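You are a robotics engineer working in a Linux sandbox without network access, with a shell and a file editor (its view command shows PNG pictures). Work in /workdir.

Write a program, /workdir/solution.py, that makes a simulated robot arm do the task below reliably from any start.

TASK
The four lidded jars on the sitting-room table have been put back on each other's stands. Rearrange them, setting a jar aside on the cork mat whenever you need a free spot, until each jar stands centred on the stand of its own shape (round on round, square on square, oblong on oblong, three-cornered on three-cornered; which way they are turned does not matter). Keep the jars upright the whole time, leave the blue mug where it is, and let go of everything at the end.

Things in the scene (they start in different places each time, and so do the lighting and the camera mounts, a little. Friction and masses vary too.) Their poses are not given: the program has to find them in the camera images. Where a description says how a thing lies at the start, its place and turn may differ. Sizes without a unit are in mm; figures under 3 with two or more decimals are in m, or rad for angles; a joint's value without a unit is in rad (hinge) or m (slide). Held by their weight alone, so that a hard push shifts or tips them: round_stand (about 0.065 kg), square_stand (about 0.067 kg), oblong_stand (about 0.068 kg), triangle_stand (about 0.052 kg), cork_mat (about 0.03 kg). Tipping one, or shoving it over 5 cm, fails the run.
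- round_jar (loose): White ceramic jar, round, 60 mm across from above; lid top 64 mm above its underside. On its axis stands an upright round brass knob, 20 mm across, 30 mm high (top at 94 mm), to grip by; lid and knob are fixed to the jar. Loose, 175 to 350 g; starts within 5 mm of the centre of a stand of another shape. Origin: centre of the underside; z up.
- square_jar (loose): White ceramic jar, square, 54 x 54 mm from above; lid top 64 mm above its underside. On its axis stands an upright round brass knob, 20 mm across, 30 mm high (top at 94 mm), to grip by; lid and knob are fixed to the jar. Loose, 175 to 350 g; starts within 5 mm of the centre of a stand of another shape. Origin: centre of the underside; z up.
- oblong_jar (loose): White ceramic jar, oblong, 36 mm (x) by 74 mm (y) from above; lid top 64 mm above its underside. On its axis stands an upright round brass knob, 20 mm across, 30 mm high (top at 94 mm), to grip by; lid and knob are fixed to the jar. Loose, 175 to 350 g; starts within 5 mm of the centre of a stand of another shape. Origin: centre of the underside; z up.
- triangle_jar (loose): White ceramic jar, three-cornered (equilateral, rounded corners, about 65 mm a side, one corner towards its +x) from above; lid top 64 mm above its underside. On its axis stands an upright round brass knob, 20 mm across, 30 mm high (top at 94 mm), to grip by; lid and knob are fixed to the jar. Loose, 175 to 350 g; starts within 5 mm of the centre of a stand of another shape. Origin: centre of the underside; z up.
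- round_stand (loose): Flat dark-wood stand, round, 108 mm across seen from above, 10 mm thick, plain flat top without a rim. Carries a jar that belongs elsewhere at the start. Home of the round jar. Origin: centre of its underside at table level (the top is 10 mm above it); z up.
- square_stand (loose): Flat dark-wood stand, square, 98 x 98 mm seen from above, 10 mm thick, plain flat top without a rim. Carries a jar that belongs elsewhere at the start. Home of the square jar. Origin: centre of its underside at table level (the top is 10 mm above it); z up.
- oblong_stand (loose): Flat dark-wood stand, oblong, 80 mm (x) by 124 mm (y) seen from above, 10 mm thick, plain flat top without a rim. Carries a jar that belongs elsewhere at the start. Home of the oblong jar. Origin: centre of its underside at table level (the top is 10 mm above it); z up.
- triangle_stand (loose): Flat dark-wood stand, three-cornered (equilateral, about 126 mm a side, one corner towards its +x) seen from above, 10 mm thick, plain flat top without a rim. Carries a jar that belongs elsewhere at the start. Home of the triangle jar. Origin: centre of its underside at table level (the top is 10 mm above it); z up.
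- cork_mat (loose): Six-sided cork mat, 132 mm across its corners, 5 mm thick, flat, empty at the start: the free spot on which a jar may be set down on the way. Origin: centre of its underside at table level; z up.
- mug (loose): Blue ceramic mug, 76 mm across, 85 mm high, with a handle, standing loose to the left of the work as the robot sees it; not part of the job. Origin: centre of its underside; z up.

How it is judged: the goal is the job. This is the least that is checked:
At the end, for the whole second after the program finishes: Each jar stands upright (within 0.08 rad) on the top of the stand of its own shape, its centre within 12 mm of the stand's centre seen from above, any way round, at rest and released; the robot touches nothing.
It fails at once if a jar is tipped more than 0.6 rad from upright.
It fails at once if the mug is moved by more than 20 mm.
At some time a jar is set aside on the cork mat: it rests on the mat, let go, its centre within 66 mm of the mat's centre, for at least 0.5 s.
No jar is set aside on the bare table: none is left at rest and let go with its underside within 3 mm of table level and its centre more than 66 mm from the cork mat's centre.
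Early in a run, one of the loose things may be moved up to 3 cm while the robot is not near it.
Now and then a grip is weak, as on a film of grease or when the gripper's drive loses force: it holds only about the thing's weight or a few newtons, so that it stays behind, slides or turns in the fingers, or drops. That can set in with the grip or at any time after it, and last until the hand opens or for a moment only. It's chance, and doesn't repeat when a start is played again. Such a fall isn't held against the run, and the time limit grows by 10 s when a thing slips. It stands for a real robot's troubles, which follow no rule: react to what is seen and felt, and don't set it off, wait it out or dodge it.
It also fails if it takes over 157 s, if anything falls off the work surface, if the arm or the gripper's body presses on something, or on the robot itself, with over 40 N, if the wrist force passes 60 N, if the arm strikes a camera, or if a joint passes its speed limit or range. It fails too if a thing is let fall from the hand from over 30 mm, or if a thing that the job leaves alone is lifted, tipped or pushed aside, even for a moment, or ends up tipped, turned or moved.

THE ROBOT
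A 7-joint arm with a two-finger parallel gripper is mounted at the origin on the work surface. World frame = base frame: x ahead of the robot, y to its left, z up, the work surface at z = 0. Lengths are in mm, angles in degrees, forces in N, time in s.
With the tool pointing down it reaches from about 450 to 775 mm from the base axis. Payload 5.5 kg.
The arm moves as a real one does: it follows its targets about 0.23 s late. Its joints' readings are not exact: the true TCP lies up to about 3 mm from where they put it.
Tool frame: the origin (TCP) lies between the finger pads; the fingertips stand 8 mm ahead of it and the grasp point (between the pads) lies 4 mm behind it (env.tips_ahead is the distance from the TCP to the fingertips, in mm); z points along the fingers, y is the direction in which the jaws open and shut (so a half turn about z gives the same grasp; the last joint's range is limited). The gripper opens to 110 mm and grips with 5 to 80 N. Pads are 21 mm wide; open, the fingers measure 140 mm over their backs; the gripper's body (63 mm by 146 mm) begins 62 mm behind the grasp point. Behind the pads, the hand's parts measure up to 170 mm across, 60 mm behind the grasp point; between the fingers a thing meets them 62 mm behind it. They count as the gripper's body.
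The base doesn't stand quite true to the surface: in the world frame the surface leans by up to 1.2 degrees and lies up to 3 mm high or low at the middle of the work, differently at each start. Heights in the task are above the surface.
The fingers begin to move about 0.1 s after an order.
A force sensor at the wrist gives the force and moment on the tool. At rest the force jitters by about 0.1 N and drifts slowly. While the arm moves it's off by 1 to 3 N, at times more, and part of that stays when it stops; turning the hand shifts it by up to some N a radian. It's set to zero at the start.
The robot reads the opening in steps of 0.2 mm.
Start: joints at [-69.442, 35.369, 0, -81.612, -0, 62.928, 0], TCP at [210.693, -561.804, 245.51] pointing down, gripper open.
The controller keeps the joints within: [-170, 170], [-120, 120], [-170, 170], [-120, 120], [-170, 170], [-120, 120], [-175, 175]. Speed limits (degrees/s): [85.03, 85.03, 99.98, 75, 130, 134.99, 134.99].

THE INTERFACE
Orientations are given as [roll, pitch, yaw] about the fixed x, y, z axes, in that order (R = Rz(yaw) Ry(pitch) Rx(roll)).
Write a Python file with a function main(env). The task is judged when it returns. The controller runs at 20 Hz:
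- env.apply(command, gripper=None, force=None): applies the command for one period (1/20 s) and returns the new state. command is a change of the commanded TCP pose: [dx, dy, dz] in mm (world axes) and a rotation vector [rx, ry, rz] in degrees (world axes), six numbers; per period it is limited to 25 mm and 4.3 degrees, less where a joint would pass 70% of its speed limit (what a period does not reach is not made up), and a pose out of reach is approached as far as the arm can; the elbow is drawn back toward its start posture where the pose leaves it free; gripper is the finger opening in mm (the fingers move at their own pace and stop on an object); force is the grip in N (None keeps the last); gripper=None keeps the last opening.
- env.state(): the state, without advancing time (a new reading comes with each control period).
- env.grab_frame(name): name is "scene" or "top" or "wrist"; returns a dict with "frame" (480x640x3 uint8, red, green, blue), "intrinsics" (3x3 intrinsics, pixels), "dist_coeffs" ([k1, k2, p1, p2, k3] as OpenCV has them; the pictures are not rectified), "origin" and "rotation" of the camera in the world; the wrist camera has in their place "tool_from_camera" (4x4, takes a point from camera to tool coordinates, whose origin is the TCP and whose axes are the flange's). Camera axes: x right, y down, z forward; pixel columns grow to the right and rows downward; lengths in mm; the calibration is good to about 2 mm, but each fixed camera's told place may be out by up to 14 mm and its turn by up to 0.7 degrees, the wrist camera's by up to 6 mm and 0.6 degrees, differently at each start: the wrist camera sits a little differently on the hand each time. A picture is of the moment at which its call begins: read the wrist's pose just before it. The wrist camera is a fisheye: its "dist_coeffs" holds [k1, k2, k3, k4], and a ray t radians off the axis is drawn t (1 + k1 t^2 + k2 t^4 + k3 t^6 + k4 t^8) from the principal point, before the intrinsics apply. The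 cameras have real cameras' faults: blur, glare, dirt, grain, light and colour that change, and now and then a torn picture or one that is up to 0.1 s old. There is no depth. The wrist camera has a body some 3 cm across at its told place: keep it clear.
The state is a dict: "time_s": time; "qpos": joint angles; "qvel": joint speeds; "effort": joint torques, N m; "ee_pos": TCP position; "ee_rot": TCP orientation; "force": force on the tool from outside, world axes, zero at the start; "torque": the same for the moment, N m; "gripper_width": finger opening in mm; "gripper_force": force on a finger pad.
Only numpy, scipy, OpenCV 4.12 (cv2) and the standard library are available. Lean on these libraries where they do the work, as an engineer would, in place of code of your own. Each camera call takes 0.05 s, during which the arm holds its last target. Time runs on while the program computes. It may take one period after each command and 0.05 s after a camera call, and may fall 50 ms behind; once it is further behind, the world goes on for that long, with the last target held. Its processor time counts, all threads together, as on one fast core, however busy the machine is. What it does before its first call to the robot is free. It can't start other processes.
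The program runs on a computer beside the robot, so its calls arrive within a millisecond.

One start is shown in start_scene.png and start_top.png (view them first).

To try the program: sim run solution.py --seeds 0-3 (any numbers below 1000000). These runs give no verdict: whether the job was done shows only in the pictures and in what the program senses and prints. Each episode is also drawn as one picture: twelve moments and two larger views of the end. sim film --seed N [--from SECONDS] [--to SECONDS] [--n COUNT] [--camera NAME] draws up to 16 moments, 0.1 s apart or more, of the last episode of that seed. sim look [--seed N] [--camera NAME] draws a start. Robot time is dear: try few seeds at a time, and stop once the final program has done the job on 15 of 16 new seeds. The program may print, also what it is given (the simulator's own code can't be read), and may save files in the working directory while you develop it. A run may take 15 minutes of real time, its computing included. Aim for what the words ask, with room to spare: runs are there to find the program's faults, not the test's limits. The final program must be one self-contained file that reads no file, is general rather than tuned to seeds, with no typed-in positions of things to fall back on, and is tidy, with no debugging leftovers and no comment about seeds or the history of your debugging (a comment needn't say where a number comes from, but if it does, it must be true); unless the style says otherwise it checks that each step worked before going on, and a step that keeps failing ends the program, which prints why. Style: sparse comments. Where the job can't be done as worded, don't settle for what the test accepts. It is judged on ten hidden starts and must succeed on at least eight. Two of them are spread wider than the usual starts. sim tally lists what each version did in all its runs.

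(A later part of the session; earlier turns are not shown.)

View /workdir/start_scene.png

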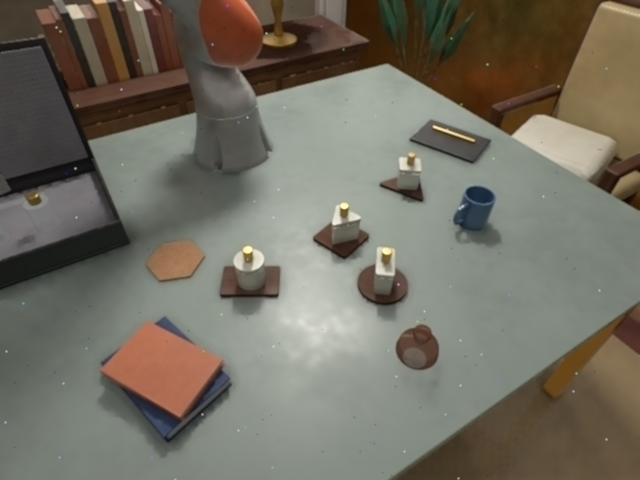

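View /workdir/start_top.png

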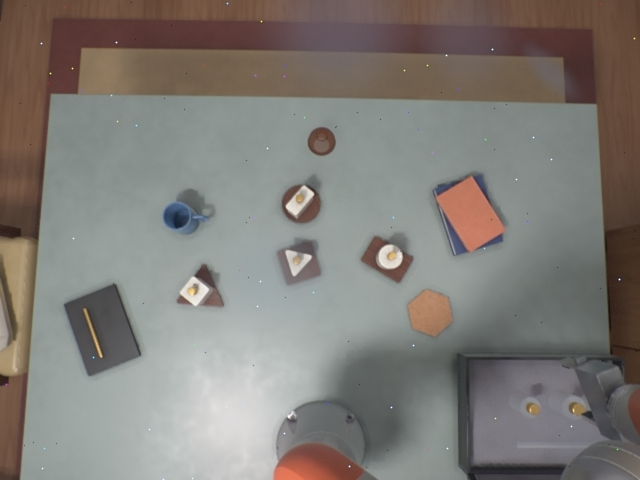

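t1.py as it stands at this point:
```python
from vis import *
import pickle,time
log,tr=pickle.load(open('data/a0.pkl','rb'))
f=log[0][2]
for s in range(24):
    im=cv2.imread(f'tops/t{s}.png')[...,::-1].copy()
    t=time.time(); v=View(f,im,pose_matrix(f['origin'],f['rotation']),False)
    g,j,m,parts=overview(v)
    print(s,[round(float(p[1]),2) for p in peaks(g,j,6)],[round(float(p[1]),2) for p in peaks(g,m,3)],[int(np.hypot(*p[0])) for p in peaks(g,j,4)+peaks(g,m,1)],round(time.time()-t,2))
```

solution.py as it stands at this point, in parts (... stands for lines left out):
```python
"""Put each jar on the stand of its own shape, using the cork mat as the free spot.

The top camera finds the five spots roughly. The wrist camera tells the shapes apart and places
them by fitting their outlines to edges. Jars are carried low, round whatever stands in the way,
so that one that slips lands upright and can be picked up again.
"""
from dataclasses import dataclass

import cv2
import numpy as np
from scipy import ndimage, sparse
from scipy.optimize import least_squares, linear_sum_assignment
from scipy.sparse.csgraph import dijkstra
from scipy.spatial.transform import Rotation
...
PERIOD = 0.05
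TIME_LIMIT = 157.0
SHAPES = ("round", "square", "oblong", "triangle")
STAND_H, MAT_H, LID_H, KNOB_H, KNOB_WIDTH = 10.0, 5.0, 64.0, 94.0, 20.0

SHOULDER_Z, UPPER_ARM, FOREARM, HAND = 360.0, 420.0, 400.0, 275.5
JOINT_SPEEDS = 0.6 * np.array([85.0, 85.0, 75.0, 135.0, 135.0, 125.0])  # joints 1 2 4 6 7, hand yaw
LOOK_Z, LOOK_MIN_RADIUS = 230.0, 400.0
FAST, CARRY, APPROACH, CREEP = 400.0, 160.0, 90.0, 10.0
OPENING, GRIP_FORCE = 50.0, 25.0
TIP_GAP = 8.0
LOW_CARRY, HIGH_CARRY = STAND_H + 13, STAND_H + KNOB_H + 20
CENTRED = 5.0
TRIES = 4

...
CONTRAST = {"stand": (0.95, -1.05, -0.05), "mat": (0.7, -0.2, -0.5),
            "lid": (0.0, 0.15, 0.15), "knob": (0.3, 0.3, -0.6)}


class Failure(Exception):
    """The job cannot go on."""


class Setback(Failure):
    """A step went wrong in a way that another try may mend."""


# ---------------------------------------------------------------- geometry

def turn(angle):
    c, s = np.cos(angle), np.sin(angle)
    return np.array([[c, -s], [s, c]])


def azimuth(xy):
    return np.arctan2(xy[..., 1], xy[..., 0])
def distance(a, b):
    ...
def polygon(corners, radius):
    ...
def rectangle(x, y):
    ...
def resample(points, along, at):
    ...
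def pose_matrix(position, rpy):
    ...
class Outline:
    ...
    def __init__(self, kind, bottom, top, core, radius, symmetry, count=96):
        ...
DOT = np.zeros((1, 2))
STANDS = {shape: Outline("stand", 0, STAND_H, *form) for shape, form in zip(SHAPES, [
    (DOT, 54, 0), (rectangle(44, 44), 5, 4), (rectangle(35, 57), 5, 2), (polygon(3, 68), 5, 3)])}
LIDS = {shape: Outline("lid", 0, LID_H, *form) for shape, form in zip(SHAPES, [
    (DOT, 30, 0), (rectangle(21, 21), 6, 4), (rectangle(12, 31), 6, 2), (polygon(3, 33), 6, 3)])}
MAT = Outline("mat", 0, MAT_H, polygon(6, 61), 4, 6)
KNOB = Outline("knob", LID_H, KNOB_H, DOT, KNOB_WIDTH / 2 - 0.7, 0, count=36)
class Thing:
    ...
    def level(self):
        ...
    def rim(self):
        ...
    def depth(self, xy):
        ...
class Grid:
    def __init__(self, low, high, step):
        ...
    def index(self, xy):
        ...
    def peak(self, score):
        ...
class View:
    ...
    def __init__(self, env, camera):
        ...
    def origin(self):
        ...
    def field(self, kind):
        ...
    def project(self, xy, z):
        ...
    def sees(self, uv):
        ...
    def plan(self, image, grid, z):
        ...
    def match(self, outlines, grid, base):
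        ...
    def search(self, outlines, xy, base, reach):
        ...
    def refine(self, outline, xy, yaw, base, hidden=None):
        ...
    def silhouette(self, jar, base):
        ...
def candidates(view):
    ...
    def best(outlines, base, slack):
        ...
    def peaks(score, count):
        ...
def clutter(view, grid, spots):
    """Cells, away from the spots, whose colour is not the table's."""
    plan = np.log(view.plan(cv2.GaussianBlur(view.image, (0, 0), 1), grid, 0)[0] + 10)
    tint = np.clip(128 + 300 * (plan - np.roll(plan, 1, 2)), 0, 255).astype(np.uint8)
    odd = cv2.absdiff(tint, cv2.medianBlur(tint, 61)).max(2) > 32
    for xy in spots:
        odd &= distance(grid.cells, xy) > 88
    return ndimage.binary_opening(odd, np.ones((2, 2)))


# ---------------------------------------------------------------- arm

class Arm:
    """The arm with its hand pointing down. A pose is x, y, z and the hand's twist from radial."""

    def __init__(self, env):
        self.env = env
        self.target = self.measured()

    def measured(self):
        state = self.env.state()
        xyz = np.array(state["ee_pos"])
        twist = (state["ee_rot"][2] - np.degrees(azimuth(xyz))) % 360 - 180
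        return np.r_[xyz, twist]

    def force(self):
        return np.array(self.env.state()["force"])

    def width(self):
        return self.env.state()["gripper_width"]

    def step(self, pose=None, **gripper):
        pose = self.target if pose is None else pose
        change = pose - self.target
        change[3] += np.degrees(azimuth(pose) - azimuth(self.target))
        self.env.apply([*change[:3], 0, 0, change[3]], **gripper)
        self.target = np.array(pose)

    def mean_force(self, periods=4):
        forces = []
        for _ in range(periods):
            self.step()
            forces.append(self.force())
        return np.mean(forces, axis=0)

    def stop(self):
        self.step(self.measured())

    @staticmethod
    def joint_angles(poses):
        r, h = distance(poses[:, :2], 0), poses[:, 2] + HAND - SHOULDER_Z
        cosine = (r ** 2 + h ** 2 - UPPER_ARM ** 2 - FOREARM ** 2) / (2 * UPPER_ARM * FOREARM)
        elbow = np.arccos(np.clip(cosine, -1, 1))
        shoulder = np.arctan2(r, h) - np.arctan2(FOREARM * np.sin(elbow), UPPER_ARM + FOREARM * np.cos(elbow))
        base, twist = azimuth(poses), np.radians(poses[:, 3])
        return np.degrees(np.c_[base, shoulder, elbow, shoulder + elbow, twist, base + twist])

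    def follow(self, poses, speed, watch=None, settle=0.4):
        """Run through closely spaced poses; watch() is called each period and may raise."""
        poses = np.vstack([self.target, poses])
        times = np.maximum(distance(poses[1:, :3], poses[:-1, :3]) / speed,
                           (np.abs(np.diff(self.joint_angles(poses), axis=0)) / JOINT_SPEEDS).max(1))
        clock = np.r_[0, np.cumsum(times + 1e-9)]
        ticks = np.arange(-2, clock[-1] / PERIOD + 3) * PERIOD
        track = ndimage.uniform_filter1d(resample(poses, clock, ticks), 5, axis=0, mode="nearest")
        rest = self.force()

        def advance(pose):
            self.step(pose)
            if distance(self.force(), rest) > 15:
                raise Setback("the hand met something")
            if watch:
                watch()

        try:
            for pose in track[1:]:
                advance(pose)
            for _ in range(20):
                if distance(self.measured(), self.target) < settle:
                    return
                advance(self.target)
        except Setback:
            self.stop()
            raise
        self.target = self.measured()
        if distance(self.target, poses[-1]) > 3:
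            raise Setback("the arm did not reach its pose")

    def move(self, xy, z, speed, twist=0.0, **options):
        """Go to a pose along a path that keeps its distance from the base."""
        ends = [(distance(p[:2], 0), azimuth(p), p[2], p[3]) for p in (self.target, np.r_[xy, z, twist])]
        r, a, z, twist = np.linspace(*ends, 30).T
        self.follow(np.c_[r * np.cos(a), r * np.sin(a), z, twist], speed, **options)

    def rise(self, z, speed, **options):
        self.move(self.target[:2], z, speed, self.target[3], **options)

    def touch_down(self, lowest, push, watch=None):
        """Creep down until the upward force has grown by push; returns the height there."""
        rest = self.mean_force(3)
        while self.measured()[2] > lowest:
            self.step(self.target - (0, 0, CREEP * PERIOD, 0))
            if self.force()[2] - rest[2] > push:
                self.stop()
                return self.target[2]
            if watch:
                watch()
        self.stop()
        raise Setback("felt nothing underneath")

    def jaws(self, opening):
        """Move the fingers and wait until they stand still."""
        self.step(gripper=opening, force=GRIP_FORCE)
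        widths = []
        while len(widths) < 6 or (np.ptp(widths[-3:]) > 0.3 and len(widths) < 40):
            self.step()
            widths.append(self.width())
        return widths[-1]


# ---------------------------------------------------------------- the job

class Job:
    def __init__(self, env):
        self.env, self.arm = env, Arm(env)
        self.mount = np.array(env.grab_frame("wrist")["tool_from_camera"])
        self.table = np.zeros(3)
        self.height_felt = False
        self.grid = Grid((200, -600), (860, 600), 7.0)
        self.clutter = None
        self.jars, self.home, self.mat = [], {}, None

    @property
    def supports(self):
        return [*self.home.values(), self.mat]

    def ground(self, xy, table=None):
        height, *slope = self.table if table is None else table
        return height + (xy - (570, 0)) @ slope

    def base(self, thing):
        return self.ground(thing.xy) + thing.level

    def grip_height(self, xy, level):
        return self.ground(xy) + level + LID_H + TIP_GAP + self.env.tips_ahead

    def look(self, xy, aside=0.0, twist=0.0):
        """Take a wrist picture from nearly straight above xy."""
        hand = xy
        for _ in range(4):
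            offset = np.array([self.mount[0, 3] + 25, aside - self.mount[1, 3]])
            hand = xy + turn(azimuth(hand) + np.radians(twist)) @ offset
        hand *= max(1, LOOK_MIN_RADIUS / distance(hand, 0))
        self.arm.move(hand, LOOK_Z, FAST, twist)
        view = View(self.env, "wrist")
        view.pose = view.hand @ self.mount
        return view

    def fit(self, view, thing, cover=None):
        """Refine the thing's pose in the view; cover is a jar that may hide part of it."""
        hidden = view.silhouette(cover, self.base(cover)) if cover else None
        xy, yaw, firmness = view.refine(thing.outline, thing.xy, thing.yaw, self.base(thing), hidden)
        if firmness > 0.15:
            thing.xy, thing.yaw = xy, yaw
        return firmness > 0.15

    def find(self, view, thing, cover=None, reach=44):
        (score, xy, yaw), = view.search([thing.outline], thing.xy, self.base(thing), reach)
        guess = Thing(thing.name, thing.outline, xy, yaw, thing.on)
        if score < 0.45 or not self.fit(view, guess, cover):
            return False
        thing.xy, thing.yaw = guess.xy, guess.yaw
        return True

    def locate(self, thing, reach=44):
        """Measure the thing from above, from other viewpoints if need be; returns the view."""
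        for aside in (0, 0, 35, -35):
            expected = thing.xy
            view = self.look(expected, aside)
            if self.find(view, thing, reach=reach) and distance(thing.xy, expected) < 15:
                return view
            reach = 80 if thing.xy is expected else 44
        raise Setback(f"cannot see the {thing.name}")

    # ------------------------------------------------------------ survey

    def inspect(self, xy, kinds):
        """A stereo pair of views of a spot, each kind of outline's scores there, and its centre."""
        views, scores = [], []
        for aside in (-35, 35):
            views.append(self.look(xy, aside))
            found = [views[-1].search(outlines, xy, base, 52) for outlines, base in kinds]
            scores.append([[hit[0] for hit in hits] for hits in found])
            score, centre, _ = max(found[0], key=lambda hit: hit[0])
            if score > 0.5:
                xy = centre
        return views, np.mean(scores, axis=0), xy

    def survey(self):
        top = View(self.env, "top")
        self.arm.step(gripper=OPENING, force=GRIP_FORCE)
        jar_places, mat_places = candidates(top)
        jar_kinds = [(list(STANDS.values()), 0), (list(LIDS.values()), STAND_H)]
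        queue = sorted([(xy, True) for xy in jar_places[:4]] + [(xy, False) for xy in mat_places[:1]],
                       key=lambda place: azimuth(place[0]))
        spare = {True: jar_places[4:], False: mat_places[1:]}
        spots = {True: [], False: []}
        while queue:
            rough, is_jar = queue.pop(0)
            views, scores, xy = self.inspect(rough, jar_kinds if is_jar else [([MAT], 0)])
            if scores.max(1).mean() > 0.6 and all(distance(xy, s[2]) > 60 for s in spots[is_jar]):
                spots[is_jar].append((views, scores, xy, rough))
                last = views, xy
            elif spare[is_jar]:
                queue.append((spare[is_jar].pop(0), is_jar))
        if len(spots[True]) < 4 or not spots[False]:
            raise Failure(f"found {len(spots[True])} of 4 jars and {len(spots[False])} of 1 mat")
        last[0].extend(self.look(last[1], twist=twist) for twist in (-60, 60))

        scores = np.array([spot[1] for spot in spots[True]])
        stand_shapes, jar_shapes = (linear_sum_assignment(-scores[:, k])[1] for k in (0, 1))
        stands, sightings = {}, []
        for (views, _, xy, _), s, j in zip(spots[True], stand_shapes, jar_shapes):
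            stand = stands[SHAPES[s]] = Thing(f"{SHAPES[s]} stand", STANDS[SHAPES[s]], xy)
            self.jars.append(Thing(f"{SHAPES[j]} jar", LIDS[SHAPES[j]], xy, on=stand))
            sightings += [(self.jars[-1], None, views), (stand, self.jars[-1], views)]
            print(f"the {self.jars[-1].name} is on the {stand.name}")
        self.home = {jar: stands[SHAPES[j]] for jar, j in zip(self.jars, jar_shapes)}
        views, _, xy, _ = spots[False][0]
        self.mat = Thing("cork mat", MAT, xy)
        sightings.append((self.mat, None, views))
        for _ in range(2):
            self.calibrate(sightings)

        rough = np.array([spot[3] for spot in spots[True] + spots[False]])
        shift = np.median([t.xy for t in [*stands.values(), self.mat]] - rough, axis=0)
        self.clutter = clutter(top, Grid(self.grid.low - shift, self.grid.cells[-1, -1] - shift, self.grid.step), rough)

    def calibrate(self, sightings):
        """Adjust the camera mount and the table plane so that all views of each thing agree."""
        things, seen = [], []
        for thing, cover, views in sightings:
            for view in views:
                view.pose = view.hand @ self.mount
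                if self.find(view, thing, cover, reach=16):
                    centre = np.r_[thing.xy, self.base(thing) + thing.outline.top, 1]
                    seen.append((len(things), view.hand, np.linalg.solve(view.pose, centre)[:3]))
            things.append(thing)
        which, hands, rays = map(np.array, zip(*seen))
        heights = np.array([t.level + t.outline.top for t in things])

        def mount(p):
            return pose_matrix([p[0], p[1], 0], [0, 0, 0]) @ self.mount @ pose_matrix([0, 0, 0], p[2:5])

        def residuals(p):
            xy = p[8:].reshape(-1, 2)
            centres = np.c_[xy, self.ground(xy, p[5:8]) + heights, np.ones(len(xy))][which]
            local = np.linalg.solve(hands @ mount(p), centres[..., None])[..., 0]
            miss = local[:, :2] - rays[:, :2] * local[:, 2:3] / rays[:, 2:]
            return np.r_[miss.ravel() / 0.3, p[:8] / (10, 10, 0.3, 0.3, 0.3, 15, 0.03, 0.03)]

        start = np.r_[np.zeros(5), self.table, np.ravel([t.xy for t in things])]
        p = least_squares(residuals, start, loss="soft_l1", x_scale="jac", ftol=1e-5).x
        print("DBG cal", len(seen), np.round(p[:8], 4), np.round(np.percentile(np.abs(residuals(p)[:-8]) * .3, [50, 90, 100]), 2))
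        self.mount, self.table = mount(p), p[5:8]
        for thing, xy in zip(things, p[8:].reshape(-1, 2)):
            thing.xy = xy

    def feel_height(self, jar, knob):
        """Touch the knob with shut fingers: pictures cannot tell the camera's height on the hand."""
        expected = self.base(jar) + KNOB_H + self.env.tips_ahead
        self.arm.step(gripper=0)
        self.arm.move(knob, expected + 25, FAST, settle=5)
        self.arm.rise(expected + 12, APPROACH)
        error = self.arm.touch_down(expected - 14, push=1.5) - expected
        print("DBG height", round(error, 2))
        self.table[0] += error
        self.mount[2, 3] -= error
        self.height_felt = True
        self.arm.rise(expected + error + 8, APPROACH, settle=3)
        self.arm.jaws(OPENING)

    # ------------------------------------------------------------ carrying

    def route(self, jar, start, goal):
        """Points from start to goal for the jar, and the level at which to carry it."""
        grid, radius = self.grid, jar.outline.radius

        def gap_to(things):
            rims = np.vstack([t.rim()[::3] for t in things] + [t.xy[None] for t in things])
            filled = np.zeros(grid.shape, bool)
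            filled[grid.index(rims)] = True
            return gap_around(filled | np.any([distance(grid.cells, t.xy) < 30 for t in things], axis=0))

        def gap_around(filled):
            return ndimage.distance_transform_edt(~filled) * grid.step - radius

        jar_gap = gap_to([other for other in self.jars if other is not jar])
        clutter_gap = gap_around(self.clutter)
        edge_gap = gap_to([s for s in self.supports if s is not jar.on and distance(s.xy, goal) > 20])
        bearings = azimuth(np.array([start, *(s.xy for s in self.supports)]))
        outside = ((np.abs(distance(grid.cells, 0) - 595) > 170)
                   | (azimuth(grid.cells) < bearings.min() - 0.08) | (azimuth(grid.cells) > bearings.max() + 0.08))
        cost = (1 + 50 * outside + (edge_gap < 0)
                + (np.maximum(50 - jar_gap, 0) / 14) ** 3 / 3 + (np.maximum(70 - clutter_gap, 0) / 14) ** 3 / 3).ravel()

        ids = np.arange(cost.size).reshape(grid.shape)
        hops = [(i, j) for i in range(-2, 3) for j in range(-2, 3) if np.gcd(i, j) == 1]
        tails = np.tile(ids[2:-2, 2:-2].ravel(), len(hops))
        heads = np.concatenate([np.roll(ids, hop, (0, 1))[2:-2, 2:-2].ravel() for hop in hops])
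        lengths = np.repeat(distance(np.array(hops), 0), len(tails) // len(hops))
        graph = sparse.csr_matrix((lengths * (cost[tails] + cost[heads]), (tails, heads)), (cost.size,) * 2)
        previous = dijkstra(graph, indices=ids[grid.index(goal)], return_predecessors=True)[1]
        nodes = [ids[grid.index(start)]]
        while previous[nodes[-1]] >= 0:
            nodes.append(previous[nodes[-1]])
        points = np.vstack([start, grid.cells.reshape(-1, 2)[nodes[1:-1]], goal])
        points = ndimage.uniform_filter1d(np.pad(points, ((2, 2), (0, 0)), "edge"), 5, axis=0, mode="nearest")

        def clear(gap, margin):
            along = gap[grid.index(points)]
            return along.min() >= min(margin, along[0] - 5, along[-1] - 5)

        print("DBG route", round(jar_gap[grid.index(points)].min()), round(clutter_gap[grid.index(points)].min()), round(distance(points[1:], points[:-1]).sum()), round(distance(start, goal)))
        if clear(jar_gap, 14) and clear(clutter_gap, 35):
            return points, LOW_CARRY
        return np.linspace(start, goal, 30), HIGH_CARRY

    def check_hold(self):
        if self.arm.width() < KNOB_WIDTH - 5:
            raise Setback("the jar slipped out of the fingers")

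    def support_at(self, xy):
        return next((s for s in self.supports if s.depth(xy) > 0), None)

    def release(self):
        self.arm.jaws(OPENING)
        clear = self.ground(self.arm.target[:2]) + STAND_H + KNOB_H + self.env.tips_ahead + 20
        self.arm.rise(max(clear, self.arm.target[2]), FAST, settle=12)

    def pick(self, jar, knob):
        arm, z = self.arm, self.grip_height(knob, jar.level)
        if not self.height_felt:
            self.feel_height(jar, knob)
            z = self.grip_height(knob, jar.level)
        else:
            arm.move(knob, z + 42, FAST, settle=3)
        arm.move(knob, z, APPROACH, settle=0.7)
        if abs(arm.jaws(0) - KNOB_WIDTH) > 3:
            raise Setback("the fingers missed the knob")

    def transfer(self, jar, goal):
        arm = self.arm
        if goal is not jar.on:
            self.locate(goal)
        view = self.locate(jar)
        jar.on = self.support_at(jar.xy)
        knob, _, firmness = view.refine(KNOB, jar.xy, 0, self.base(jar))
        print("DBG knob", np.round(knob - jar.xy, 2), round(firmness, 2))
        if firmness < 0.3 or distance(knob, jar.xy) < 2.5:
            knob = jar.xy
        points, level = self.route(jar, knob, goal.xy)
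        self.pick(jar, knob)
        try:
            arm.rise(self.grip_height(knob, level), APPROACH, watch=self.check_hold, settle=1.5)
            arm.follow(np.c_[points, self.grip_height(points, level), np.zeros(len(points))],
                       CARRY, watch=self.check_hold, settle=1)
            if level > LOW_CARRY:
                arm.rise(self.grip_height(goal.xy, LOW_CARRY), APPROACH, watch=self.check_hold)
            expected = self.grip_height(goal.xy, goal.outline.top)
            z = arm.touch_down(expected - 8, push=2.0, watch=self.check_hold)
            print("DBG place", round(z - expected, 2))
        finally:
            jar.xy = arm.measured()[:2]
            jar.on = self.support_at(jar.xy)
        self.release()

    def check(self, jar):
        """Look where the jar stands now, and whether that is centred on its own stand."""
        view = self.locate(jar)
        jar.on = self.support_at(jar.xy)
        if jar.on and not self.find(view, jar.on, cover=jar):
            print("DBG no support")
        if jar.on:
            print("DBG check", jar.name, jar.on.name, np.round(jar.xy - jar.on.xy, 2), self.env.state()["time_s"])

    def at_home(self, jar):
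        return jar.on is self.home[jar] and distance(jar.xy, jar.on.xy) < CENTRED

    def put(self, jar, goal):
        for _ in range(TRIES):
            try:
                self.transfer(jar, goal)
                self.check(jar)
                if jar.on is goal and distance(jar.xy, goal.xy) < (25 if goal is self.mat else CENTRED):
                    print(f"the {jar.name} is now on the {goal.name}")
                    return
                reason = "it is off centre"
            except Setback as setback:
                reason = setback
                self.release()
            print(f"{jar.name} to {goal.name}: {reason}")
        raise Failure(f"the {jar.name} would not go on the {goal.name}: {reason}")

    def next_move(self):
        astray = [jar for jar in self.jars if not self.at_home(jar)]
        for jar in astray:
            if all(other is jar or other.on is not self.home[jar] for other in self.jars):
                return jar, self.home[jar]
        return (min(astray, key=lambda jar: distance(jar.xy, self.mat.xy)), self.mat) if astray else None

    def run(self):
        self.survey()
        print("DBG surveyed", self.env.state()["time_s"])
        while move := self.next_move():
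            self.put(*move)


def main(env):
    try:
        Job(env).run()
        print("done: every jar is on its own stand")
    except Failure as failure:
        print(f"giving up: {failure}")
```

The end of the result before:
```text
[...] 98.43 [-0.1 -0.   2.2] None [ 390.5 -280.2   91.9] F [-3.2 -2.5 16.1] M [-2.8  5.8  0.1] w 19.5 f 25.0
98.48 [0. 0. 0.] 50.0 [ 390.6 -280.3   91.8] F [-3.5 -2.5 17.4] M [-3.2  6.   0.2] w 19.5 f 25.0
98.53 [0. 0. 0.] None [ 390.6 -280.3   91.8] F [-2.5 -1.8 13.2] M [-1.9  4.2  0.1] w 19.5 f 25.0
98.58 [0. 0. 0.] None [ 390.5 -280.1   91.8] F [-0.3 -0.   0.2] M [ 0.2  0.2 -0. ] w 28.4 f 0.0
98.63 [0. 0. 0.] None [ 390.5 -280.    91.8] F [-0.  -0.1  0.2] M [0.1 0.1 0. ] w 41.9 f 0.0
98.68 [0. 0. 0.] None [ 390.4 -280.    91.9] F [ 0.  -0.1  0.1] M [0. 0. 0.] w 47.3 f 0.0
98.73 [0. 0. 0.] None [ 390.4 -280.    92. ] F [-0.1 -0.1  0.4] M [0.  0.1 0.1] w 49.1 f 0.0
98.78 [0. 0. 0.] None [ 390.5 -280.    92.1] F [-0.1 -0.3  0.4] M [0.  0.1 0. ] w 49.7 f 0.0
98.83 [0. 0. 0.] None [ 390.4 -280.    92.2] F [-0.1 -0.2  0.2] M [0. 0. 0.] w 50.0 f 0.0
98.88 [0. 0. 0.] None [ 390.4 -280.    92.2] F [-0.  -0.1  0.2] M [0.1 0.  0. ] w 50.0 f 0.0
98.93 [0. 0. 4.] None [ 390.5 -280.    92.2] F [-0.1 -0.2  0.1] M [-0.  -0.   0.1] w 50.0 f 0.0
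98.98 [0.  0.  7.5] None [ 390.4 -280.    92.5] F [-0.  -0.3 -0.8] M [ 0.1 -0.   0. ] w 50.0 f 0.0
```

```bash
cd /workdir; python3 - <<'E'
s=open('solution.py').read()
def rep(a,b):
    global s
    assert s.count(a)==1,(s.count(a),a)
    s=s.replace(a,b)
def between(a,b,new):
    global s
    i=s.index(a); j=s.index(b,i); s=s[:i]+new+s[j:]
between('FAST, CARRY','# Mixes','''FAST, CARRY, APPROACH, CREEP = 400.0, 160.0, 80.0, 4.0
OPENING, GRIP_FORCE, RESCUE_FORCE = 50.0, 18.0, 60.0
TIP_GAP = 8.0
# Even a jar that has slid to the very fingertips must clear the stands.
LOW_CARRY = STAND_H + (KNOB_H - LID_H - TIP_GAP) + 5
HIGH_CARRY = LOW_CARRY + KNOB_H + 5
CENTRED, ON_MAT = 5.0, 25.0
TRIES = 5

''')
between('    def mean_force','    @staticmethod','''    def hold(self, periods):
        """Stand still; returns the mean force."""
        forces = []
        for _ in range(periods):
            self.step()
            forces.append(self.force())
        return np.mean(forces, axis=0)

    def halt(self):
        """Take back the part of the command that the arm has not yet followed."""
        here = self.measured()
        for pose in np.linspace(self.target, here, 2 + int(distance(here, self.target) / 7))[1:]:
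            self.step(pose)
        self.hold(4)

''')
between('        rest = self.force()\n\n        def advance','    def move(self','''
        def advance(pose):
            self.step(pose)
            if distance(self.force(), rest) > 12:
                raise Setback("the hand met something")
            if watch:
                watch()

        rest = self.force()
        try:
            for pose in track[1:]:
                advance(pose)
            for period in range(1, 61):
                if distance(self.measured(), poses[-1]) < settle:
                    return
                if period % 20 == 0:  # make up for motion that the controller cut short
                    self.target = self.measured()
                advance(poses[-1])
            raise Setback("the arm did not reach its pose")
        except Setback:
            self.halt()
            raise

''')
between('    def touch_down','    def jaws','''    def touch_down(self, lowest, watch=None):
        """Creep down until something pushes back; returns the height there."""
        forces = [self.hold(2)[2]] * 8
        while self.measured()[2] > lowest:
            self.step(self.target - (0, 0, CREEP * PERIOD, 0))
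            forces.append(self.force()[2])
            if forces[-1] - np.median(forces[-20:]) > 2.5:
                height = self.measured()[2]
                self.halt()
                return height
            if watch:
                watch()
        raise Setback("felt nothing underneath")

''')
rep('''# ---------------------------------------------------------------- the job
''','''class Grip:
    """Watches a freshly gripped knob, by feel and by sight, and squeezes harder if it slips."""

    def __init__(self, arm, mount):
        self.arm, self.width, self.slipped = arm, arm.width(), False
        view = View(arm.env, "wrist")
        view.pose = mount
        u, v = view.project(DOT, arm.env.tips_ahead + TIP_GAP)[0].astype(int)
        self.window = np.s_[v - 62:v + 62, u - 64:u + 64]
        self.knob = view.field("knob")[self.window][30:-30, 30:-30]

    def slip(self):
        if not self.slipped:
            self.slipped = True
            print("DBG slip", self.arm.env.state()["time_s"])
            self.arm.step(force=RESCUE_FORCE)

    def feel(self):
        if self.arm.width() < KNOB_WIDTH - 6:
            raise Setback("it slipped out of the fingers")
        if abs(self.arm.width() - self.width) > 0.5 or self.arm.env.state()["gripper_force"] < 0.85 * GRIP_FORCE:
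            self.slip()

    def look(self):
        patch = View(self.arm.env, "wrist").field("knob")[self.window]
        _, score, _, corner = cv2.minMaxLoc(cv2.matchTemplate(patch, self.knob, cv2.TM_CCOEFF_NORMED))
        print("DBG inhand", round(score, 2), np.array(corner) - 30)
        if distance(np.array(corner), 30) > 2.5:
            self.slip()
        self.feel()


# ---------------------------------------------------------------- the job
''')
between('    def locate(self','    # ------------------------------------------------------------ survey','''    def locate(self, thing):
        """Measure the thing from above, from other viewpoints if need be; returns the view."""
        reach = 44
        for aside in (0, 0, 45, -45, 0):
            expected = thing.xy
            view = self.look(expected, aside)
            if not self.find(view, thing, reach=reach):
                print("DBG miss", thing.name)
                reach = 100
            elif distance(thing.xy, expected) < 20:
                if distance(thing.xy, expected) > 3: print("DBG shift", thing.name, thing.xy - expected)
                return view
            else: print("DBG shift", thing.name, thing.xy - expected)
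        raise Setback(f"cannot see the {thing.name}")

    def support_at(self, xy):
        return next((s for s in self.supports if s.depth(xy) > 0), None)

    def observe(self, jar):
        """Measure the jar, what it stands on, and how far its knob leans."""
        for aside in (None, 40, -40):
            view = self.locate(jar) if aside is None else self.look(jar.xy, aside)
            nearest = min(self.supports, key=lambda s: distance(s.xy, jar.xy))
            if distance(nearest.xy, jar.xy) > 45 or self.find(view, nearest, cover=jar):
                break
        else:
            raise Setback(f"cannot see the {nearest.name} under the {jar.name}")
        jar.on = self.support_at(jar.xy)
        (_, top, _), = view.search([KNOB], jar.xy, self.base(jar), 16)
        knob, _, firmness = view.refine(KNOB, top, 0, self.base(jar))
        print("DBG obs", jar.name, jar.on and jar.on.name, np.round(jar.xy - nearest.xy, 1), np.round(knob - jar.xy, 1), round(firmness, 2), self.env.state()["time_s"])
        return knob - jar.xy if firmness > 0.2 else np.zeros(2)

''')
between('    def feel_height','    # ------------------------------------------------------------ carrying','''    def feel_height(self, jar):
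        """Touch the knob with shut fingers: pictures cannot tell the camera's height on the hand."""
        expected = self.base(jar) + KNOB_H + self.env.tips_ahead
        self.arm.step(gripper=0)
        self.arm.move(jar.xy, expected + 25, FAST, settle=5)
        self.arm.rise(expected + 9, APPROACH)
        error = self.arm.touch_down(expected - 14) - expected
        print("DBG height", round(error, 2))
        self.table[0] += error
        self.mount[2, 3] -= error
        self.height_felt = True
        self.arm.rise(expected + error + 8, APPROACH, settle=4)
        self.arm.jaws(OPENING)

''')
between('    def check_hold','    def next_move','''    def release(self):
        self.arm.jaws(OPENING)
        clear = self.ground(self.arm.target[:2]) + STAND_H + KNOB_H + self.env.tips_ahead + 20
        self.arm.rise(max(clear, self.arm.target[2]), FAST, settle=12)

    def pick(self, jar, lean):
        arm, knob, level, twist = self.arm, jar.xy, jar.level, 0.0
        if distance(lean, 0) > 3.5:
            # The jar rests on an edge: jaws that shut along the lean set it upright.
            knob, level = jar.xy + 0.7 * lean, STAND_H + 3
            twist = np.degrees(azimuth(lean) - azimuth(knob)) % 180 - 90
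        if self.height_felt:
            arm.move(knob, self.grip_height(knob, STAND_H) + 40, FAST, twist, settle=3)
        else:
            self.feel_height(jar)
        arm.move(knob, self.grip_height(knob, level), APPROACH, twist, settle=0.7)
        if abs(arm.jaws(0) - KNOB_WIDTH) > 3:
            raise Setback("the fingers missed the knob")
        return Grip(arm, self.mount)

    def set_down(self, grip, level):
        """Lower the jar onto a surface at this level; a jar that has slid is felt for all the way."""
        arm = self.arm
        xy = arm.target[:2]
        expected = self.grip_height(xy, level)
        if arm.target[2] > self.grip_height(xy, LOW_CARRY) + 5:
            arm.rise(self.grip_height(xy, LOW_CARRY), APPROACH, watch=grip.feel, settle=3)
        grip.look()

        def firm():
            grip.feel()
            if grip.slipped:
                raise Slid

        if not grip.slipped:
            with suppress(Slid):
                arm.rise(expected + 2.5, APPROACH / 2, watch=firm, settle=1)
        z = arm.touch_down(expected - 12, watch=grip.feel)
        print("DBG place", round(z - expected, 2))

    def transfer(self, jar, goal):
        arm = self.arm
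        if goal is not jar.on:
            self.locate(goal)
        points, _ = self.route(jar, goal)
        for other in self.jars:
            if other is not jar and distance(points, other.xy).min() < jar.outline.radius + other.outline.radius + 32:
                self.locate(other)
        lean = self.observe(jar)
        points, level = self.route(jar, goal)
        grip = self.pick(jar, lean)
        try:
            arm.rise(self.grip_height(jar.xy, LOW_CARRY), APPROACH, watch=grip.feel, settle=6)
            grip.look()
            if grip.slipped and jar.on and distance(jar.xy, jar.on.xy) < 15:
                self.set_down(grip, jar.level)
                raise Setback("it slid in the fingers and was set back")
            if level > LOW_CARRY:
                arm.rise(self.grip_height(jar.xy, level), CARRY, watch=grip.feel, settle=6)
            twists = np.full(len(points), arm.target[3])
            arm.follow(np.c_[points, self.grip_height(points, level), twists], CARRY, watch=grip.feel, settle=4)
            self.set_down(grip, goal.outline.top)
        finally:
            jar.xy = arm.measured()[:2]
            jar.on = self.support_at(jar.xy)
        self.release()

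    def stands_on(self, jar, support):
        return jar.on is support and distance(jar.xy, support.xy) < (ON_MAT if support is self.mat else CENTRED)

    def put(self, jar, goal):
        for _ in range(TRIES):
            try:
                self.transfer(jar, goal)
                self.observe(jar)
                if self.stands_on(jar, goal):
                    print(f"the {jar.name} is now on the {goal.name}")
                    return
                reason = "it is off centre"
            except Setback as setback:
                reason = setback
                self.release()
            print(f"{jar.name} to {goal.name}: {reason}")
        raise Failure(f"the {jar.name} would not go on the {goal.name}: {reason}")

''')
rep('not self.at_home(jar)','not self.stands_on(jar, self.home[jar])')
rep('def route(self, jar, start, goal):\n        """Points from start to goal for the jar, and the level at which to carry it."""\n        grid, radius = self.grid, jar.outline.radius',
    'def route(self, jar, support):\n        """Points that lead the jar to the support, and the level at which to carry it."""\n        grid, radius, start, goal = self.grid, jar.outline.radius, jar.xy, support.xy')
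rep('if s is not jar.on and distance(s.xy, goal) > 20]','if s not in (jar.on, support)]')
rep('''class Setback(Failure):
    """A step went wrong in a way that another try may mend."""
''','''class Setback(Failure):
    """A step went wrong in a way that another try may mend."""


class Slid(Setback):
    """The jar is still held, but no longer where it was gripped."""
''')
rep('from dataclasses','from contextlib import suppress\nfrom dataclasses')
rep('''        while move := self.next_move():
            self.put(*move)
''','''        self.rearrange()
        for jar in sorted(self.jars, key=lambda jar: azimuth(jar.xy)):
            if self.env.state()["time_s"] < TIME_LIMIT - 22:
                self.observe(jar)
                self.rearrange()
''')
rep('''    def run(self):''','''    def rearrange(self):
        while move := self.next_move():
            self.put(*move)

    def run(self):''')
rep('''        scores = np.array([spot[1] for spot in spots[True]])
''','''        scores = np.array([spot[1] for spot in spots[True]])
        print("DBG scores", np.round(np.sort(scores, 2)[..., :1:-1].reshape(4, 4), 2).tolist(), spots[False][0][1])
''')
open('solution.py','w').write(s)
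E
cat solution.py wrap.py > dev.py; time sim run dev.py --seeds 1-4 | grep -v 'DBG route'
```

```bash
cd /workdir; for s in $(seq 0 15); do p=$(sim look --seed $s --camera scene | sed 's/picture: //'); mv $p tops/s$s.png; done; cat > t4.py <<'E'
import solution as S, pickle, cv2, numpy as np, time
log,tr=pickle.load(open('data/a0.pkl','rb'))
class E:
    def __init__(s,f,im): s.f={**f,'frame':im}
    def state(s): return None
    def grab_frame(s,n): return s.f
for k in range(16):
    r=[]
    for i,n in enumerate(['top','scene']):
        t=time.time();v=S.View(E(log[i][2],cv2.imread(f'tops/{n[0]}{k}.png')[...,::-1].copy()),n); r.append(S.candidates(v))
    print(k,[int(S.distance(np.array(r[0][0][:4]),c).min()) for c in r[1][0]],[int(S.distance(r[0][1][0],c)) for c in r[1][1]],round(time.time()-t,2))
E
python3 t4.py
```

```text
seed 1: ran (107.29 s, 0.84 s of it while the program computed)
  peaks (forces smoothed over 0.04 s; joint_speed as a share of its limit): {'wrist_N': 18.43, 'joint_speed': 0.56}
  printed:
    DBG scores [[0.8600000143051147, 0.6200000047683716, 0.9800000190734863, 0.4000000059604645], [0.8399999737739563, 0.699999988079071, 0.9800000190734863, 0.800000011920929], [0.9200000166893005, 0.6899999976158142, 0.9800000190734863, 0.4399999976158142], [0.800000011920929, 0.6299999952316284, 0.9399999976158142, 0.6800000071525574]] [[0.9910152]]
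    the oblong jar is on the square stand
    the round jar is on the oblong stand
    the triangle jar is on the round stand
    the square jar is on the triangle stand
    DBG cal 22 [-2.7268e+00 -4.8870e+00  1.2880e-01  1.7420e-01 -4.6700e-01 -2.4020e+00
     -4.1000e-03  0.0000e+00] [0.08 0.16 0.26]
    DBG cal 22 [ 1.1970e-01  7.9400e-02  2.0100e-02  1.7500e-02 -3.6000e-02 -2.5449e+00
     -3.8000e-03 -9.0000e-04] [0.08 0.14 0.21]
    DBG surveyed 17.8833
    DBG obs triangle jar round stand [ 2.  -2.1] [-1.2 -0.4] 0.89 21.3833
    DBG height 2.53
    DBG inhand 1.0 [0 0]
    DBG inhand 0.99 [ 0 -1]
    DBG place -1.86
    DBG obs triangle jar cork mat [0.2 0.1] [-0.1 -0.1] 1.0 35.0333
    the triangle jar is now on the cork mat
    DBG obs round jar oblong stand [0.2 2.9] [-0.3  0.1] 1.0 38.1333
    DBG inhand 1.0 [0 0]
    DBG inhand 0.95 [1 1]
    DBG place 1.93
    DBG obs round jar round stand [-0.  -0.4] [-1.2 -0.4] 0.94 47.9333
    the round jar is now on the round stand
    DBG obs oblong jar square stand [1.5 2.6] [-0.3  0.3] 1.0 51.1333
    DBG slip 53.6833
    oblong jar to oblong stand: it slipped out of the fingers
    DBG obs oblong jar square stand [1.9 3.2] [-0.3  0.3] 0.94 58.1833
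    DBG inhand 1.0 [0 0]
    DBG inhand 1.0 [ 0 -1]
    DBG place -1.63
    DBG obs oblong jar oblong stand [0.3 1.1] [-0.2  0.2] 1.0 67.7333
    the oblong jar is now on the oblong stand
    DBG obs square jar triangle stand [ 1.2 -1.5] [-0.1 -0.6] 1.0 71.4833
    DBG inhand 1.0 [0 0]
    DBG inhand 0.82 [ 1 -2]
    DBG place 0.19
    DBG obs square jar square stand [0.4 0.7] [-0.4  0.4] 1.0 84.7833
    the square jar is now on the square stand
    DBG obs triangle jar cork mat [0.2 0.1] [-0.2 -0.1] 1.0 88.8333
    DBG inhand 1.0 [0 0]
    DBG inhand 0.83 [-1 -1]
    DBG place 2.24
    DBG obs triangle jar triangle stand [-0.4 -0.1] [ 0.1 -0.5] 1.0 98.7333
    the triangle jar is now on the triangle stand
    DBG obs square jar square stand [0.4 0.8] [-0.3  0.4] 1.0 101.0333
    DBG obs oblong jar oblong stand [0.4 1.1] [-0.2  0.2] 1.0 102.4833
    DBG obs round jar round stand [ 0.  -0.4] [-1.3 -0.4] 0.78 104.1833
    DBG obs triangle jar triangle stand [-0.4 -0.2] [-0.  -0.5] 1.0 105.7833
    done: every jar is on its own stand
    log 18891907 t 105.7833
seed 2: ran (108.02 s, 0.97 s of it while the program computed)
  peaks (forces smoothed over 0.04 s; joint_speed as a share of its limit): {'wrist_N': 10.91, 'joint_speed': 0.6}
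  printed:
    DBG scores [[0.8899999856948853, 0.46000000834465027, 0.9700000286102295, 0.7599999904632568], [0.6899999976158142, 0.4099999964237213, 0.9599999785423279, 0.6700000166893005], [0.8100000023841858, 0.47999998927116394, 0.949999988079071, 0.4000000059604645], [0.8500000238418579, 0.5600000023841858, 0.9599999785423279, 0.49000000953674316]] [[0.97871214]]
    the round jar is on the oblong stand
    the square jar is on the triangle stand
    the oblong jar is on the square stand
    the triangle jar is on the round stand
    DBG cal 22 [-5.1016e+00  4.2720e-01 -2.7900e-02  3.9000e-03 -8.3810e-01 -3.4981e+00
      9.0000e-03  1.3500e-02] [0.07 0.19 0.66]
    DBG cal 22 [-0.1063 -0.0937 -0.0174 -0.0049 -0.0385 -3.5046  0.009   0.0135] [0.06 0.19 0.68]
    DBG surveyed 19.2667
    DBG obs round jar oblong stand [ 2.1 -0.2] [-0.8 -0.3] 1.0 22.8167
    DBG height 2.51
    DBG inhand 1.0 [0 0]
    DBG inhand 0.98 [0 0]
    DBG place 0.56
    DBG obs round jar cork mat [-0.2 -0.1] [-0.7 -0.4] 1.0 36.2167
    the round jar is now on the cork mat
    DBG obs oblong jar square stand [7.3 8.1] [-0.6 -0.4] 1.0 39.6667
    DBG inhand 1.0 [0 0]
    DBG inhand 0.96 [1 0]
    DBG place 0.77
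    DBG obs oblong jar oblong stand [0.1 0.7] [-0.9 -0.2] 1.0 50.5667
    the oblong jar is now on the oblong stand
    DBG obs square jar triangle stand [-0.6  0.4] [-0.9 -0.4] 1.0 54.3667
    DBG inhand 1.0 [0 0]
    DBG inhand 0.97 [0 0]
    DBG place 0.28
    DBG obs square jar square stand [-0.4  0.7] [-0.6 -0.5] 1.0 64.8667
    the square jar is now on the square stand
    DBG obs triangle jar round stand [-0.5  1.8] [-0.3 -0.5] 1.0 68.9667
    DBG inhand 1.0 [0 0]
    DBG inhand 0.86 [ 3 -7]
    DBG slip 76.2667
    DBG place 3.88
    DBG obs triangle jar triangle stand [0.5 0.3] [-0.8 -0.3] 1.0 84.8667
    the triangle jar is now on the triangle stand
    DBG obs round jar cork mat [-0.2 -0.1] [-0.7 -0.4] 1.0 88.8667
    DBG inhand 1.0 [0 0]
    DBG inhand 0.93 [-1  0]
    DBG place 0.34
    DBG obs round jar round stand [-0.6  0.3] [-0.5 -0.6] 1.0 99.4167
    the round jar is now on the round stand
    DBG obs oblong jar oblong stand [0.1 0.8] [-0.8 -0.3] 1.0 101.6667
    DBG obs triangle jar triangle stand [0.5 0.4] [-0.8 -0.4] 1.0 103.1167
    DBG obs square jar square stand [-0.4  0.6] [-0.6 -0.5] 1.0 104.9667
    DBG obs round jar round stand [-0.5  0.3] [-0.4 -0.8] 1.0 106.5167
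    done: every jar is on its own stand
    log 18875611 t 106.5167
seed 3: ran (124.88 s, 0.78 s of it while the program computed)
  peaks (forces smoothed over 0.04 s; joint_speed as a share of its limit): {'wrist_N': 12.26, 'joint_speed': 0.58}
  printed:
    DBG scores [[0.8500000238418579, 0.5600000023841858, 0.9599999785423279, 0.3799999952316284], [0.8700000047683716, 0.5099999904632568, 0.9700000286102295, 0.7799999713897705], [0.9399999976158142, 0.6100000143051147, 0.9800000190734863, 0.4000000059604645], [0.7900000214576721, 0.5099999904632568, 0.9399999976158142, 0.6600000262260437]] [[0.985613]]
    the oblong jar is on the round stand
    the round jar is on the oblong stand
    the triangle jar is on the square stand
    the square jar is on the triangle stand
    DBG cal 20 [-0.5812 -1.4     0.0359  0.1724 -0.6348 -1.9005  0.0229  0.0073] [0.07 0.2  0.33]
    DBG cal 20 [ 2.9070e-01  6.3320e-01  4.7900e-02  1.0120e-01 -1.7000e-03 -1.9655e+00
      2.4800e-02  8.2000e-03] [0.08 0.2  0.3 ]
    DBG surveyed 17.8583
    DBG obs square jar triangle stand [-2.2  0.4] [-1.1 -0.4] 1.0 21.0583
    DBG height -0.43
    DBG inhand 1.0 [0 0]
    DBG inhand 0.99 [1 0]
    DBG place 0.75
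    DBG obs square jar cork mat [-0.4  0.4] [-0.7 -0.7] 1.0 35.5083
    the square jar is now on the cork mat
    DBG obs triangle jar square stand [-2.5  0.8] [-1.1 -0.4] 0.94 38.5583
    DBG inhand 1.0 [0 0]
    DBG inhand 0.99 [0 0]
    DBG place -0.87
    DBG obs triangle jar triangle stand [-0.4  0.3] [-1.1 -0.4] 1.0 48.0583
    the triangle jar is now on the triangle stand
    DBG obs square jar cork mat [-0.3  0.4] [-0.8 -0.7] 1.0 51.1083
    DBG inhand 1.0 [0 0]
    DBG inhand 0.98 [-1  0]
    DBG place 0.34
    DBG obs square jar square stand [0.2 0.3] [-1.1 -0.3] 1.0 61.1583
    the square jar is now on the square stand
    DBG obs round jar oblong stand [-2.2 -1.9] [-1.4 -0.2] 1.0 64.8083
    DBG inhand 1.0 [0 0]
    DBG inhand 0.98 [ 1 -1]
    DBG place -0.08
    DBG obs round jar cork mat [-0.8  0.4] [-0.8 -0.7] 1.0 77.7083
    the round jar is now on the cork mat
    DBG obs oblong jar round stand [-1.9 -3.4] [-1.5  0.3] 0.94 81.2083
    DBG slip 84.3583
    DBG inhand 0.94 [  5 -23]
    DBG inhand 0.94 [  5 -23]
    DBG place 20.83
    oblong jar to oblong stand: it slid in the fingers and was set back
    DBG obs oblong jar round stand [-2.3 -3.3] [-1.4  0.4] 1.0 90.6083
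    DBG inhand 1.0 [0 0]
    DBG inhand 0.99 [ 0 -1]
    DBG place -1.1
    DBG obs oblong jar oblong stand [-0.6  0. ] [-1.5 -0. ] 1.0 100.5583
    the oblong jar is now on the oblong stand
    DBG obs round jar cork mat [-0.7  0.3] [-0.9 -0.7] 1.0 104.4083
    DBG inhand 1.0 [0 0]
    DBG inhand 0.94 [ 0 -1]
    DBG place 1.55
    DBG obs round jar round stand [-0.  -0.2] [-1.4  0.1] 1.0 118.6083
    the round jar is now on the round stand
    DBG obs round jar round stand [-0.  -0.2] [-1.4  0.1] 1.0 119.0083
    DBG obs oblong jar oblong stand [-0.6 -0. ] [-1.4  0. ] 1.0 120.4583
    DBG obs square jar square stand [0.3 0.2] [-1.1 -0.3] 1.0 121.9083
    DBG obs triangle jar triangle stand [-0.3  0.3] [-1.  -0.4] 1.0 123.3583
    done: every jar is on its own stand
    log 18902448 t 123.3583
seed 4: ran (116.8 s, 1.0 s of it while the program computed)
  peaks (forces smoothed over 0.04 s; joint_speed as a share of its limit): {'wrist_N': 18.58, 'joint_speed': 0.59}
  printed:
    DBG scores [[0.8700000047683716, 0.47999998927116394, 0.9599999785423279, 0.75], [0.8299999833106995, 0.4399999976158142, 0.9599999785423279, 0.7300000190734863], [0.9300000071525574, 0.5899999737739563, 0.9700000286102295, 0.38999998569488525], [0.9399999976158142, 0.5899999737739563, 0.9599999785423279, 0.3799999952316284]] [[0.97882855]]
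    the round jar is on the oblong stand
    the square jar is on the triangle stand
    the triangle jar is on the square stand
    the oblong jar is on the round stand
    DBG cal 22 [ 0.0448 -0.7555  0.0496  0.1941 -0.4225 -5.3126 -0.009  -0.0064] [0.06 0.17 0.22]
    DBG cal 22 [ 0.1217  0.2673  0.0279  0.0525 -0.0328 -5.3786 -0.0079 -0.0076] [0.07 0.18 0.26]
    DBG surveyed 18.7333
    DBG obs round jar oblong stand [-1.8  0.1] [-0.4  0.2] 1.0 22.5833
    DBG height 6.74
    DBG inhand 1.0 [0 0]
    DBG inhand 1.0 [0 0]
    DBG place -0.47
    DBG obs round jar cork mat [0.2 0. ] [-0.2 -0. ] 1.0 35.1833
    the round jar is now on the cork mat
    DBG obs oblong jar round stand [2.8 1.7] [-0.1 -0.4] 1.0 41.2833
    DBG inhand 1.0 [0 0]
    DBG inhand 0.92 [0 0]
    DBG place -2.01
    DBG obs oblong jar oblong stand [0.4 0.5] [-0.3  0.2] 1.0 54.6333
    the oblong jar is now on the oblong stand
    DBG obs round jar cork mat [0.2 0. ] [-0.2 -0. ] 0.94 58.9333
    DBG inhand 1.0 [0 0]
    DBG inhand 0.95 [ 0 -2]
    DBG place 2.76
    DBG obs round jar round stand [-0.3 -0.3] [-0.1 -0.6] 1.0 69.9333
    the round jar is now on the round stand
    DBG obs square jar triangle stand [ 3.4 -1.4] [-0.4 -0.2] 1.0 73.7333
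    DBG inhand 1.0 [0 0]
    DBG inhand 0.99 [0 0]
    DBG place -1.26
    DBG obs square jar cork mat [0.3 0.1] [-0.2 -0. ] 0.94 83.8333
    the square jar is now on the cork mat
    DBG obs triangle jar square stand [ 2.9 -1.3] [-0.2 -0.3] 1.0 87.0833
    DBG inhand 1.0 [0 0]
    DBG inhand 0.99 [0 0]
    DBG place 0.17
    DBG obs triangle jar triangle stand [0.  0.6] [-0.3 -0. ] 1.0 96.5333
    the triangle jar is now on the triangle stand
    DBG obs square jar cork mat [0.3 0.1] [-0.2  0. ] 1.0 99.5833
    DBG inhand 1.0 [0 0]
    DBG inhand 0.98 [0 0]
    DBG place 1.19
    DBG obs square jar square stand [-0.1 -0.2] [-0.3 -0.3] 1.0 109.0833
    the square jar is now on the square stand
    DBG obs oblong jar oblong stand [0.3 0.6] [-0.2  0.2] 1.0 110.7833
    DBG obs triangle jar triangle stand [0.  0.6] [-0.4 -0.1] 1.0 112.1833
    DBG obs square jar square stand [-0.1 -0.2] [-0.2 -0.3] 1.0 113.7333
    DBG obs round jar round stand [-0.3 -0.3] [-0.1 -0.5] 1.0 115.2833
    done: every jar is on its own stand
    log 18897771 t 115.2833
seed 1 drawn, picture: /workdir/pics/film_10_1.png
seed 2 drawn, picture: /workdir/pics/film_10_2.png
seed 3 drawn, picture: /workdir/pics/film_10_3.png
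seed 4 drawn, picture: /workdir/pics/film_10_4.png
4 run

real	3m45.345s
user	0m0.060s
sys	0m0.005s
```

```text
0 [30, 28, 25, 35, 270, 311, 151] [23, 383, 324, 240] 0.75
1 [13, 18, 17, 23, 124, 178, 159] [14, 452, 407, 166] 0.78
2 [34, 35, 84, 67, 228, 77, 130] [48, 439, 416, 401] 0.77
3 [70, 88, 77, 41, 176, 253, 221] [102, 730, 522, 187] 0.73
4 [15, 5, 5, 22, 265, 216, 284] [11, 314, 234, 484] 0.71
5 [30, 39, 29, 43, 111, 289, 321] [35, 199, 207, 212] 0.72
6 [7, 20, 22, 12, 174, 203] [15, 525, 500, 169] 0.73
7 [72, 46, 34, 70, 175, 133] [86, 683, 664, 78] 0.73
8 [7, 2, 7, 18, 195, 85, 81] [7, 368, 548, 578] 0.74
9 [28, 20, 12, 21, 226, 154, 210] [18, 222, 406, 346] 0.74
10 [52, 54, 71, 81, 260, 184, 181] [93, 593, 563, 400] 0.77
11 [19, 25, 23, 50, 210, 270] [37, 282, 481, 329] 0.76
12 [15, 23, 16, 21, 274, 152, 291] [15, 250, 309, 266] 0.75
13 [12, 19, 19, 16, 79, 224, 191] [16, 389, 135, 373] 0.76
14 [50, 57, 58, 62, 242, 189, 321] [73, 407, 660, 700] 0.74
15 [30, 39, 30, 46, 157, 218, 231] [50, 646, 256, 610] 0.79
```

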